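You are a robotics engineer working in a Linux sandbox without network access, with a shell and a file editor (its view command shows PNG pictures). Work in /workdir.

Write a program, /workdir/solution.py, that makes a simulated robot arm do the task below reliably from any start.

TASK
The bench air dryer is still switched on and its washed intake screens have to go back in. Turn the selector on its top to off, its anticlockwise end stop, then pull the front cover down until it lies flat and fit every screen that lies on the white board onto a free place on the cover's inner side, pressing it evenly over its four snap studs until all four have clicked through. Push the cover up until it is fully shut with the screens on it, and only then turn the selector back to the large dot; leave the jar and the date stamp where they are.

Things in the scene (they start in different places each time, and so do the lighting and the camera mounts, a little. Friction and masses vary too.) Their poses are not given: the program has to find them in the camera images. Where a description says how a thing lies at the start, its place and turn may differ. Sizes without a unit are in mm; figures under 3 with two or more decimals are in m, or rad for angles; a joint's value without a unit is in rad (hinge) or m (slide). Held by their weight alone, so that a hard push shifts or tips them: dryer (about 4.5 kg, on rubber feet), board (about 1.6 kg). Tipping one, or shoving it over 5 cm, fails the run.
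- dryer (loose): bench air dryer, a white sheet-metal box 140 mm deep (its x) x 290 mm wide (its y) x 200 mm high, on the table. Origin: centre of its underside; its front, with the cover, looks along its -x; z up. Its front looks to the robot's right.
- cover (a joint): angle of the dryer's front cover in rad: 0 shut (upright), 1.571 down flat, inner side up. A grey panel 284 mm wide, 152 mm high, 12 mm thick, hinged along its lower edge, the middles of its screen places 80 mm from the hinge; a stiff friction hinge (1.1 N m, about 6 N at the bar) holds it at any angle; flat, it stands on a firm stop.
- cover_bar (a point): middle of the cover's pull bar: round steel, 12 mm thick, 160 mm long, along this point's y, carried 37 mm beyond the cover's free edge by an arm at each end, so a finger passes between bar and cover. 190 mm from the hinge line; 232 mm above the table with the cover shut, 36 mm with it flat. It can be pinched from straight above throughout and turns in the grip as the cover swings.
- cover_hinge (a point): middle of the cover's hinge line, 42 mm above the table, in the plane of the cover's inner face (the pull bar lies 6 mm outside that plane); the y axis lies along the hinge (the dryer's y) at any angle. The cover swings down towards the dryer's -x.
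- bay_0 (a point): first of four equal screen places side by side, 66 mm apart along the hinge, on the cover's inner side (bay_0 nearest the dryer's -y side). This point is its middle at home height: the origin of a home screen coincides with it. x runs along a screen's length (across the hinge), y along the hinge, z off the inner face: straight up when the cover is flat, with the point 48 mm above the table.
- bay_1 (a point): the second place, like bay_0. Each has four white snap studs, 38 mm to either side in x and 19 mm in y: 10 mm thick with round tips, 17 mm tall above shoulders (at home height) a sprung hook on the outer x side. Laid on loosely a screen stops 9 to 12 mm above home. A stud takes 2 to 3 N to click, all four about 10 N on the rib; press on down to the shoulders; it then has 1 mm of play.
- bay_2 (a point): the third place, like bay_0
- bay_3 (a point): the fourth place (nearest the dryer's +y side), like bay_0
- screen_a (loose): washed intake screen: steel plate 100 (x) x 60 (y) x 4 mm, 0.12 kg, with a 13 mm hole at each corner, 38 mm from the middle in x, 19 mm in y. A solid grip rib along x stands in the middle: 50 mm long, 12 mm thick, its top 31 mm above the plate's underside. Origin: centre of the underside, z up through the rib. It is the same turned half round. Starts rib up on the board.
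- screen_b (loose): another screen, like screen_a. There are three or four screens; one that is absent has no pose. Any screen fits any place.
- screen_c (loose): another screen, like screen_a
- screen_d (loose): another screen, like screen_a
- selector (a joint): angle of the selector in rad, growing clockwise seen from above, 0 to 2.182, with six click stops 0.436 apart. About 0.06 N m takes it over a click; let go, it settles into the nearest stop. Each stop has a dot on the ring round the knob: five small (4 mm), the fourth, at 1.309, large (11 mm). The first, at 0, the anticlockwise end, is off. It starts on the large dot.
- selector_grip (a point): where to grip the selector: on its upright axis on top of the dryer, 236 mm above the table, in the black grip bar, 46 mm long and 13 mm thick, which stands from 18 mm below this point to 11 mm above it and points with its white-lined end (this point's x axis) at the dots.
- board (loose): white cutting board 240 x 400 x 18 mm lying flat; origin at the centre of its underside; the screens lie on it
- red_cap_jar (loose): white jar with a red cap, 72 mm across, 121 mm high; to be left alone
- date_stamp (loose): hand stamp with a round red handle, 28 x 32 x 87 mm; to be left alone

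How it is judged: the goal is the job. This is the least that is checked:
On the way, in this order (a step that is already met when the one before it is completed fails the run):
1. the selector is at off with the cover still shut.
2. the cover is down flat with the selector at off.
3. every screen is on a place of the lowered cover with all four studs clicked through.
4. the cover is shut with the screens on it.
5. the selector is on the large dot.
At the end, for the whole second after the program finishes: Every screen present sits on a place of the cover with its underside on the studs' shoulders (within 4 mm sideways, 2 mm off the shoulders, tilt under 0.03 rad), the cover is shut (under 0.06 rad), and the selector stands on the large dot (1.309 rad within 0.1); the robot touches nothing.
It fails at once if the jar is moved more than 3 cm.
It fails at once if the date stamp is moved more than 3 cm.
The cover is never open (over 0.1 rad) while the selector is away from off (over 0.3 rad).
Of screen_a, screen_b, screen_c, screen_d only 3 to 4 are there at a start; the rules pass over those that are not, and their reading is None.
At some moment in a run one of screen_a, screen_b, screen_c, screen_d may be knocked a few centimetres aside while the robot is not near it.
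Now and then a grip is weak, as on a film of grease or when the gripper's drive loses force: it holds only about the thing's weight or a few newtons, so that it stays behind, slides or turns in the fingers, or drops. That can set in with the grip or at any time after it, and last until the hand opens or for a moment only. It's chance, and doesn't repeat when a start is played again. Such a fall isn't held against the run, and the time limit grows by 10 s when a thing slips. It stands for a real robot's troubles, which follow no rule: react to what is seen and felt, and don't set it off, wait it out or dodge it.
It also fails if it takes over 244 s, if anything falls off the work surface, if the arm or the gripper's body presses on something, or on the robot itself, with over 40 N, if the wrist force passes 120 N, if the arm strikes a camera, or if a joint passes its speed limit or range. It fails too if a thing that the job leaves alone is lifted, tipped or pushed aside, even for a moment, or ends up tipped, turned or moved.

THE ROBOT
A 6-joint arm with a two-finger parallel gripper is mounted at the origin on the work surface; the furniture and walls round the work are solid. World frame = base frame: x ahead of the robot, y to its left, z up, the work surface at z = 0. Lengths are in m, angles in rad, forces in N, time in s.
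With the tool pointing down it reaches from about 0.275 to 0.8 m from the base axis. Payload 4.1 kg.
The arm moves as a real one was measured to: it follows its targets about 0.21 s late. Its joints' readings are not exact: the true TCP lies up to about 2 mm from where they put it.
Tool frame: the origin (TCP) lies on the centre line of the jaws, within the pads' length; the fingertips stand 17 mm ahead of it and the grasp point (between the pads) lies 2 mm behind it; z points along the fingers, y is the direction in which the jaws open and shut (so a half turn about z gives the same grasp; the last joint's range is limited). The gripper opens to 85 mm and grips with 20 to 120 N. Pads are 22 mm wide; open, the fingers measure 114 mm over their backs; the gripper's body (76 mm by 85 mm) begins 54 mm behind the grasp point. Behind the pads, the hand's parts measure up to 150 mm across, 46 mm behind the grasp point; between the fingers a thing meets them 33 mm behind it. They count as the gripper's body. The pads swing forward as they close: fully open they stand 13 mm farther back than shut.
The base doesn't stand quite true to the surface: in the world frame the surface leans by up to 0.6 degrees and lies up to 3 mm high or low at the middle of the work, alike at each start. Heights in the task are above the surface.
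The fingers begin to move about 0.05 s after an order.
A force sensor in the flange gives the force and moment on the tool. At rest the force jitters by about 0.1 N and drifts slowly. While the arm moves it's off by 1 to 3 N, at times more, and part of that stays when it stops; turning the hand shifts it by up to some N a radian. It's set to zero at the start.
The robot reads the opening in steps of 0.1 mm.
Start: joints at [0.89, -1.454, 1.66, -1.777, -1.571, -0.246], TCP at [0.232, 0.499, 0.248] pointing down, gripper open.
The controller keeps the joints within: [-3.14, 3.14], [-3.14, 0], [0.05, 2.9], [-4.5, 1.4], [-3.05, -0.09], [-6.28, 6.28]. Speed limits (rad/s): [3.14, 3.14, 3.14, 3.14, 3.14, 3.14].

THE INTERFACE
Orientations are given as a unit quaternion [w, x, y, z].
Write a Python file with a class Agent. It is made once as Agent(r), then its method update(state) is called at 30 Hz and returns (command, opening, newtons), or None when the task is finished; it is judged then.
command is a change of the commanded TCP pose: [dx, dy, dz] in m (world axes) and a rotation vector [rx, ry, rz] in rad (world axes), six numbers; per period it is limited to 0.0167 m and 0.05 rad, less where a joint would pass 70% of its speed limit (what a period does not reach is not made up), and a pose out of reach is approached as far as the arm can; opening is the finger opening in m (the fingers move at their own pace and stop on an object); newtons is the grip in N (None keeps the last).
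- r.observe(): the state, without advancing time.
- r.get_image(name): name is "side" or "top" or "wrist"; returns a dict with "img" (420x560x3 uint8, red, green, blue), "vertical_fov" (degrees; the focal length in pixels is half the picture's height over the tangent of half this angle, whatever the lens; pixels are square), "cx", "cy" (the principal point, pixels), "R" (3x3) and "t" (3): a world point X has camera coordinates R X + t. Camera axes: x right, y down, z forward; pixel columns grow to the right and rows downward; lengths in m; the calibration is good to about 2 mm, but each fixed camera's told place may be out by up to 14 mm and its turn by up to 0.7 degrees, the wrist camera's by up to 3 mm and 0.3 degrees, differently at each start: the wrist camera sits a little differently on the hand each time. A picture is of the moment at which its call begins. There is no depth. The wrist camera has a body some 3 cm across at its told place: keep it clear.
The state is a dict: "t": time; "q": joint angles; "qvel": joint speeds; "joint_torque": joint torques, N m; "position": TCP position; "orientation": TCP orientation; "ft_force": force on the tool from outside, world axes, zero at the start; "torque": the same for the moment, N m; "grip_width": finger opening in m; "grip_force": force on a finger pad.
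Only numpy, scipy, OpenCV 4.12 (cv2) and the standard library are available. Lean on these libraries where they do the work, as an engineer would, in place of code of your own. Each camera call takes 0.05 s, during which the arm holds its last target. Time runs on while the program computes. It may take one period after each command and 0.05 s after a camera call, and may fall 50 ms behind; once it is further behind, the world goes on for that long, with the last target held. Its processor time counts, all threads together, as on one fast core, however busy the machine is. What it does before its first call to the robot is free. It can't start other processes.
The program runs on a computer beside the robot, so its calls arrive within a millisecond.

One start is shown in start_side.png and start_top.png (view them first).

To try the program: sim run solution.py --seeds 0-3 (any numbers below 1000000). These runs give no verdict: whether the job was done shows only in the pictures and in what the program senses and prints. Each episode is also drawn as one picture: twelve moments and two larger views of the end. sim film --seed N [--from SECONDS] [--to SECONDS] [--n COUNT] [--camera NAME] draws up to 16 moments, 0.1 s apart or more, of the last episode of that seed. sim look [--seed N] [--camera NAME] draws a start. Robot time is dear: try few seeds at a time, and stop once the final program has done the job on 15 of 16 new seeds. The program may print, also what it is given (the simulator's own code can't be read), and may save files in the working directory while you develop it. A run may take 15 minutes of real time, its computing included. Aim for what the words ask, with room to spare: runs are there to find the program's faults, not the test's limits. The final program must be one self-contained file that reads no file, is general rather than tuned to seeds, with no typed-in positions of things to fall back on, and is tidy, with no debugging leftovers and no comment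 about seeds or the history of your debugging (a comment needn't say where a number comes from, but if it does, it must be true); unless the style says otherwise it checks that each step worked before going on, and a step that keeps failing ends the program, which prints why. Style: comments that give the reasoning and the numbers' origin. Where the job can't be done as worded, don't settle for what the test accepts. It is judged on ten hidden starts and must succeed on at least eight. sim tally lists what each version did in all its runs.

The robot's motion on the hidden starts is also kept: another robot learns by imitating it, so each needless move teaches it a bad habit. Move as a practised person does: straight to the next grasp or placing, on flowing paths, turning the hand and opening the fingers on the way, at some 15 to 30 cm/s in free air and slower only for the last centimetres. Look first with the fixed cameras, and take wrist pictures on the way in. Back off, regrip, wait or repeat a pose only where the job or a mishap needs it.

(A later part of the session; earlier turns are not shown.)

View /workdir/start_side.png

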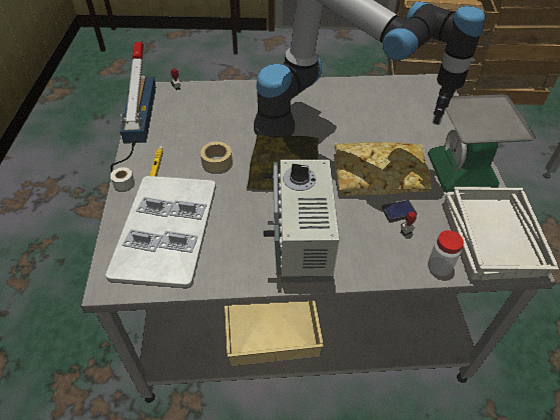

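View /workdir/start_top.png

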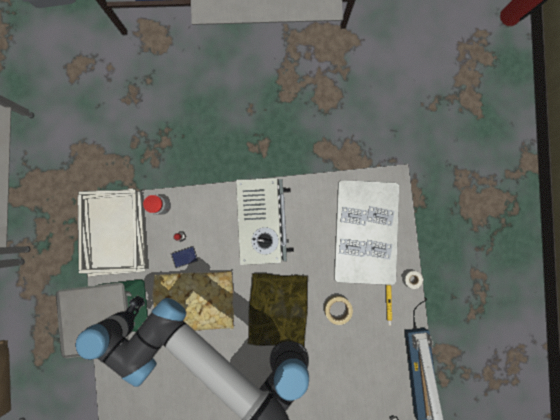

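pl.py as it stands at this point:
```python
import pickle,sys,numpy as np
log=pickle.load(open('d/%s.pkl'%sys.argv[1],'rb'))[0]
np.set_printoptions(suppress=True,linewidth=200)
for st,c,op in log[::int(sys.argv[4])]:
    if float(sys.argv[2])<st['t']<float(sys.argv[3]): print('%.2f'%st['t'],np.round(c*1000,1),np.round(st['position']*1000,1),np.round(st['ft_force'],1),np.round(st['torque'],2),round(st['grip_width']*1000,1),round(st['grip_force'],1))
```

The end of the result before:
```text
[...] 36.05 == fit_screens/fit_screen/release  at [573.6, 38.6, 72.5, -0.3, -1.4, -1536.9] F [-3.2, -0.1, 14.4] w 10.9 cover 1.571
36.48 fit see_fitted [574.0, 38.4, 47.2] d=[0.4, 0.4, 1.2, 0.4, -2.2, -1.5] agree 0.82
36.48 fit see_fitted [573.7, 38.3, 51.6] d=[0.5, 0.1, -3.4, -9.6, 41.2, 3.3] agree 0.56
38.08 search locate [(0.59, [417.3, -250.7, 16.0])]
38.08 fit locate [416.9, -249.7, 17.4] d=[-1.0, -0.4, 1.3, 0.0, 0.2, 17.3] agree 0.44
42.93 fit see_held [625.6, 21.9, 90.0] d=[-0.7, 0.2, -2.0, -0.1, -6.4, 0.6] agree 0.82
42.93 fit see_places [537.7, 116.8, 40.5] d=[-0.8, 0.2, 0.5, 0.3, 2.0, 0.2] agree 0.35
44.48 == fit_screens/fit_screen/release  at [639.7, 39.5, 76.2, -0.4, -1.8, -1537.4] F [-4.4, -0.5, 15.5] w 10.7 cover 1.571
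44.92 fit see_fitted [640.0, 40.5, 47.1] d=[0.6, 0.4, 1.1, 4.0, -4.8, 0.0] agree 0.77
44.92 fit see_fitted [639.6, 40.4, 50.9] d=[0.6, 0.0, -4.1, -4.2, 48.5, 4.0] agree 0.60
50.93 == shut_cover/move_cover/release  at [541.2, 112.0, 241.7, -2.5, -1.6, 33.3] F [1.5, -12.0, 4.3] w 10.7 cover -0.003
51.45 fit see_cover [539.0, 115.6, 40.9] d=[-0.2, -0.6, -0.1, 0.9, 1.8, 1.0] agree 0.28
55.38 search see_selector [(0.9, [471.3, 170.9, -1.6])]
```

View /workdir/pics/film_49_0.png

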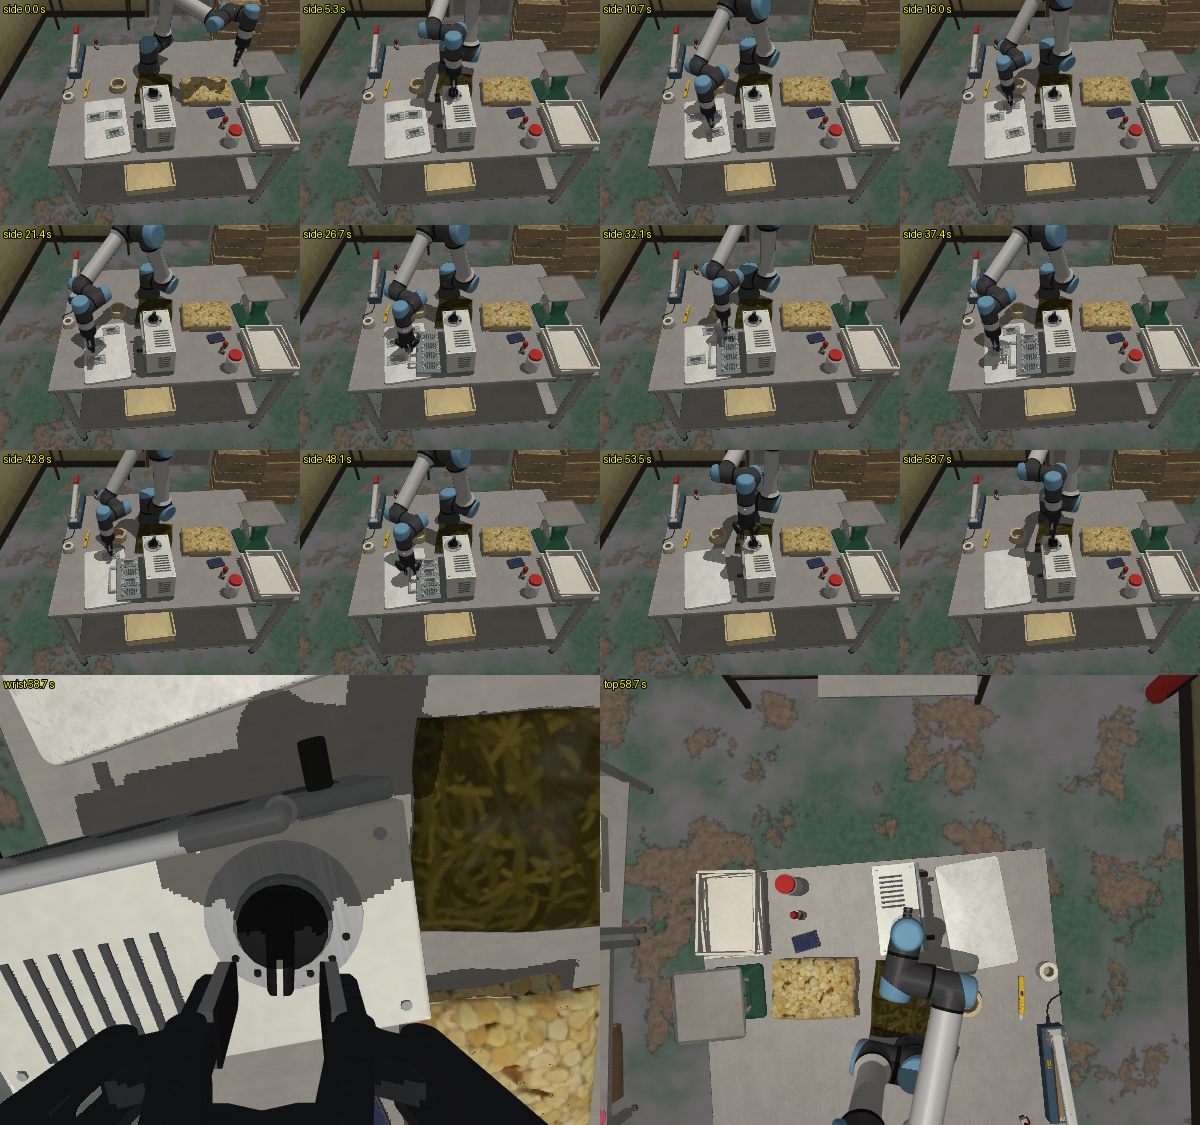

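```bash
cd /workdir; cat > mont.py <<'E'
import pickle,sys,cv2,numpy as np
L=[]
for key in sys.argv[2:]:
    ims=pickle.load(open('d/%s.pkl'%key,'rb'))[1]
    for k,c in ims.items():
        if c['fn'] in sys.argv[1].split(',') and k[0]=='w':
            im=c['img'][:,:,::-1].copy(); cv2.putText(im,key+' '+k+c['fn'],(5,20),0,.6,(0,255,255),2); L.append(im)
L=L[:15]
while len(L)%3: L.append(L[0]*0)
cv2.imwrite('d/s.png',np.vstack([np.hstack(L[i:i+3]) for i in range(0,len(L),3)]))
E
python3 mont.py find,carry r70411 r72671; python3 pl.py r66691 15.2 16.2 1; python3 pl.py r66691 9.9 10.8 1
```

View /workdir/d/s.png

```text
15.23 [  358.2  -212.8    56.5 -1359.1] [ 365.8 -210.8   78.8] [ 1.   0.1 -1.8] [-0.69 -0.08 -0.19] 10.9 50.0
15.27 [  358.1  -212.8    55.9 -1359. ] [ 364.5 -211.2   75.3] [ 0.1 -0.  -0.2] [-0.69 -0.07 -0.19] 10.9 50.0
15.30 [  358.1  -212.8    55.2 -1358.9] [ 363.3 -211.5   71.9] [-0.2 -0.3 -0.6] [-0.7  -0.08 -0.19] 10.9 50.0
15.33 [  358.1  -212.9    54.5 -1358.9] [ 362.2 -211.8   68.7] [-0.5  0.4 -1.2] [-0.68 -0.05 -0.18] 10.9 49.9
15.37 [  358.   -212.9    53.9 -1358.8] [ 361.2 -212.    65.9] [ 0.1 -0.4 -1. ] [-0.7  -0.05 -0.18] 10.9 49.9
15.40 [  358.   -212.9    53.2 -1358.8] [ 360.4 -212.2   63.4] [-0.  -0.2 -0.2] [-0.69 -0.06 -0.19] 10.9 49.9
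15.43 [  357.9  -212.9    52.5 -1358.7] [ 359.8 -212.3   61.4] [ 0.2 -0.1 -0.6] [-0.7  -0.08 -0.2 ] 10.9 49.9
15.47 [  357.9  -212.9    51.9 -1358.7] [ 359.4 -212.5   59.7] [-0.1 -0.  -0.5] [-0.69 -0.07 -0.2 ] 10.9 49.9
15.50 [  357.9  -212.9    51.2 -1358.6] [ 359.  -212.5   58.2] [ 0.2 -0.4  0. ] [-0.69 -0.08 -0.19] 10.9 49.9
15.53 [  357.8  -212.9    50.5 -1358.6] [ 358.7 -212.6   56.9] [-0.1 -0.4 -0.4] [-0.69 -0.09 -0.2 ] 10.9 49.9
15.57 [  357.8  -212.9    49.9 -1358.5] [ 358.5 -212.7   55.8] [ 0.5 -0.3 -0.2] [-0.69 -0.1  -0.19] 10.9 49.9
15.60 [  357.7  -213.     49.2 -1358.4] [ 358.4 -212.7   54.8] [ 0.5 -0.8  0.2] [-0.7  -0.1  -0.19] 10.9 49.9
15.63 [  357.7  -213.     48.5 -1358.4] [ 358.2 -212.8   54. ] [ 0.8  0.  -0.2] [-0.67 -0.11 -0.19] 10.9 49.9
15.67 [  357.7  -213.     47.9 -1358.3] [ 358.1 -212.8   53.1] [ 0.9  0.1 -0.5] [-0.68 -0.1  -0.19] 10.9 49.9
15.70 [  357.6  -213.     47.2 -1358.3] [ 358.  -212.8   52.3] [0.4 0.3 0.2] [-0.67 -0.12 -0.19] 10.9 49.9
15.73 [  357.6  -213.     46.5 -1358.2] [ 357.9 -212.8   51.5] [0.9 0.3 0.2] [-0.68 -0.1  -0.18] 10.9 49.9
15.77 [  357.5  -213.     45.9 -1358.2] [ 357.9 -212.9   50.8] [ 0.5 -0.1  0.1] [-0.68 -0.1  -0.18] 10.9 49.9
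15.80 [  357.5  -213.     45.2 -1358.1] [ 357.8 -212.9   50. ] [ 0.2  0.4 -0.3] [-0.67 -0.08 -0.18] 10.9 49.9
15.83 [  357.4  -213.     44.5 -1358. ] [ 357.7 -212.9   49.3] [0.1 0.3 0.1] [-0.68 -0.1  -0.19] 10.9 49.9
15.87 [  357.4  -213.1    43.9 -1358. ] [ 357.7 -212.9   48.6] [ 0.   0.5 -0.1] [-0.67 -0.09 -0.18] 10.9 49.9
15.90 [  357.4  -213.1    43.2 -1357.9] [ 357.6 -212.9   48. ] [ 0.2  0.2 -0.2] [-0.68 -0.09 -0.19] 10.9 49.9
15.93 [  357.3  -213.1    42.6 -1357.9] [ 357.6 -212.9   47.3] [ 0.4  0.5 -0. ] [-0.66 -0.09 -0.19] 10.9 49.9
15.97 [  357.3  -213.1    41.9 -1357.8] [ 357.5 -212.9   46.6] [ 0.3  0.5 -0.2] [-0.67 -0.09 -0.18] 10.9 49.9
16.00 [  357.2  -213.1    41.3 -1357.8] [ 357.5 -213.    45.9] [0.2 0.2 0.3] [-0.67 -0.1  -0.19] 10.9 49.9
16.03 [  357.5  -213.     45.3 -1358.1] [ 357.5 -213.    45.3] [-3.8  5.8 26. ] [ 0.79  1.23 -0.21] 10.9 53.7
16.07 [  357.5  -213.     45.3 -1358.1] [ 357.8 -213.4   45.2] [-5.2  7.3 37.8] [ 1.33  1.69 -0.21] 10.9 55.4
16.10 [  357.5  -213.     45.3 -1358.1] [ 358.1 -213.7   45.1] [ 1.8 -0.4  6.8] [-0.74 -0.16 -0.19] 12.3 1.1
16.13 [  357.5  -213.     45.3 -1358.1] [ 357.7 -213.3   44.4] [-0.2  0.3  0.7] [-0.64 -0.06 -0.2 ] 16.8 0.0
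16.17 [  357.5  -213.     46.5 -1358.1] [ 357.5 -213.1   44.1] [-0.   0.1  0.9] [-0.66 -0.08 -0.19] 21.8 0.0
9.93 [  556.9  -169.4    44.1 -1240.1] [ 556.9 -169.3   45.3] [-0.3 -0.   0.1] [-0.68 -0.13 -0.18] 32.6 0.0
9.97 [  556.9  -169.4    44.1 -1240.1] [ 556.9 -169.3   45. ] [-0.4 -0.4 -0.2] [-0.68 -0.14 -0.19] 28.1 0.0
10.00 [  556.9  -169.4    44.1 -1240.1] [ 556.9 -169.3   44.7] [ 0.1 -0.3  0.2] [-0.67 -0.13 -0.18] 23.2 0.0
10.03 [  556.9  -169.4    44.1 -1240.1] [ 556.9 -169.4   44.6] [ 0.1 -0.  -0.1] [-0.67 -0.12 -0.2 ] 18.3 0.0
10.07 [  556.9  -169.4    44.1 -1240.1] [ 556.9 -169.4   44.4] [-3.3 -2.4  0.8] [-1.03  0.51 -0.21] 13.2 0.5
10.10 [  556.9  -169.4    44.1 -1240.1] [ 557.  -169.4   44.6] [0.7 0.  3.6] [-0.58 -0.12 -0.2 ] 10.9 51.2
10.13 [  556.9  -169.4    44.2 -1240.1] [ 557.1 -169.4   44.6] [0.1 0.5 5. ] [-0.51  0.1  -0.19] 10.9 51.6
10.17 [  556.9  -169.4    44.2 -1240.1] [ 557.1 -169.4   44.6] [-0.8  1.   5.8] [-0.45  0.16 -0.2 ] 10.9 51.7
10.20 [  556.9  -169.4    45.5 -1240.1] [ 557.1 -169.4   44.6] [-0.6  0.8  6. ] [-0.43  0.22 -0.19] 10.9 51.8
10.23 [  556.9  -169.4    47.9 -1240.1] [ 557.1 -169.4   44.6] [-0.6  1.   6. ] [-0.43  0.23 -0.2 ] 10.9 51.8
10.27 [  556.9  -169.4    51.6 -1240.1] [ 557.1 -169.4   44.6] [0.1 0.8 4.4] [-0.54  0.01 -0.18] 10.9 51.6
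10.30 [  556.9  -169.4    56.5 -1240.1] [ 557.  -169.4   44.7] [ 0.6 -0.6  1.6] [-0.76 -0.19 -0.18] 10.9 51.2
10.33 [  556.9  -169.4    62.6 -1240.1] [ 556.9 -169.4   45. ] [ 0.2  0.  -1.4] [-0.65 -0.12 -0.18] 11.6 22.2
10.37 [  556.9  -169.4    69.9 -1240.1] [ 556.8 -169.3   45.7] [-0.2 -0.3 -1.6] [-0.65 -0.13 -0.19] 11.7 8.6
10.40 [  557.   -170.4    76.6 -1241.3] [ 556.7 -169.3   47.2] [ 0.4  1.1 -1.1] [-0.61 -0.12 -0.19] 11.9 4.3
10.43 [  557.4  -172.4    82.7 -1243.7] [ 556.7 -169.3   49.5] [ 0.4  0.1 -1.9] [-0.65 -0.11 -0.19] 11.9 3.1
10.47 [  557.9  -175.4    88.1 -1247.2] [ 556.7 -169.3   52.7] [ 1.   0.9 -1.6] [-0.62 -0.16 -0.18] 11.9 2.8
10.50 [  558.6  -179.3    92.7 -1251.9] [ 556.8 -169.4   56.7] [ 0.3  0.1 -0.6] [-0.6  -0.14 -0.19] 11.9 2.6
10.53 [  559.4  -184.1    96.5 -1257.5] [ 556.9 -169.9   61.3] [ 0.3  0.  -0.7] [-0.63 -0.08 -0.18] 11.9 1.8
10.57 [  560.3  -189.7    99.5 -1264.2] [ 557.2 -170.7   66.2] [ 0.1 -0.1 -0.4] [-0.57 -0.11 -0.19] 11.9 0.1
10.60 [  561.5  -196.2   101.6 -1271.9] [ 557.5 -172.    71.3] [ 0.7  0.3 -0. ] [-0.57 -0.11 -0.18] 7.4 0.0
10.63 [  562.4  -201.7   104.5 -1280.5] [ 558.  -173.9   76.3] [ 0.5 -0.5  0.3] [-0.56 -0.12 -0.19] 2.0 0.0
10.67 [  563.2  -206.2   107.9 -1290.1] [ 558.5 -176.5   81. ] [0.4 0.4 1.5] [-0.55 -0.11 -0.19] 0.1 0.0
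10.70 [  563.8  -209.6   112.  -1300.4] [ 559.1 -179.8   85.4] [0.6 0.4 1.6] [-0.56 -0.11 -0.2 ] 1.4 0.0
10.73 [  564.2  -212.1   116.7 -1311.5] [ 559.8 -183.6   89.4] [-0.1 -0.1 -0.1] [-0.61 -0.11 -0.19] 5.9 0.0
10.77 [  564.4  -213.4   121.9 -1323. ] [ 560.5 -187.7   93.2] [-1.3 -0.1  0.6] [-0.64 -0.12 -0.18] 10.9 0.0
```

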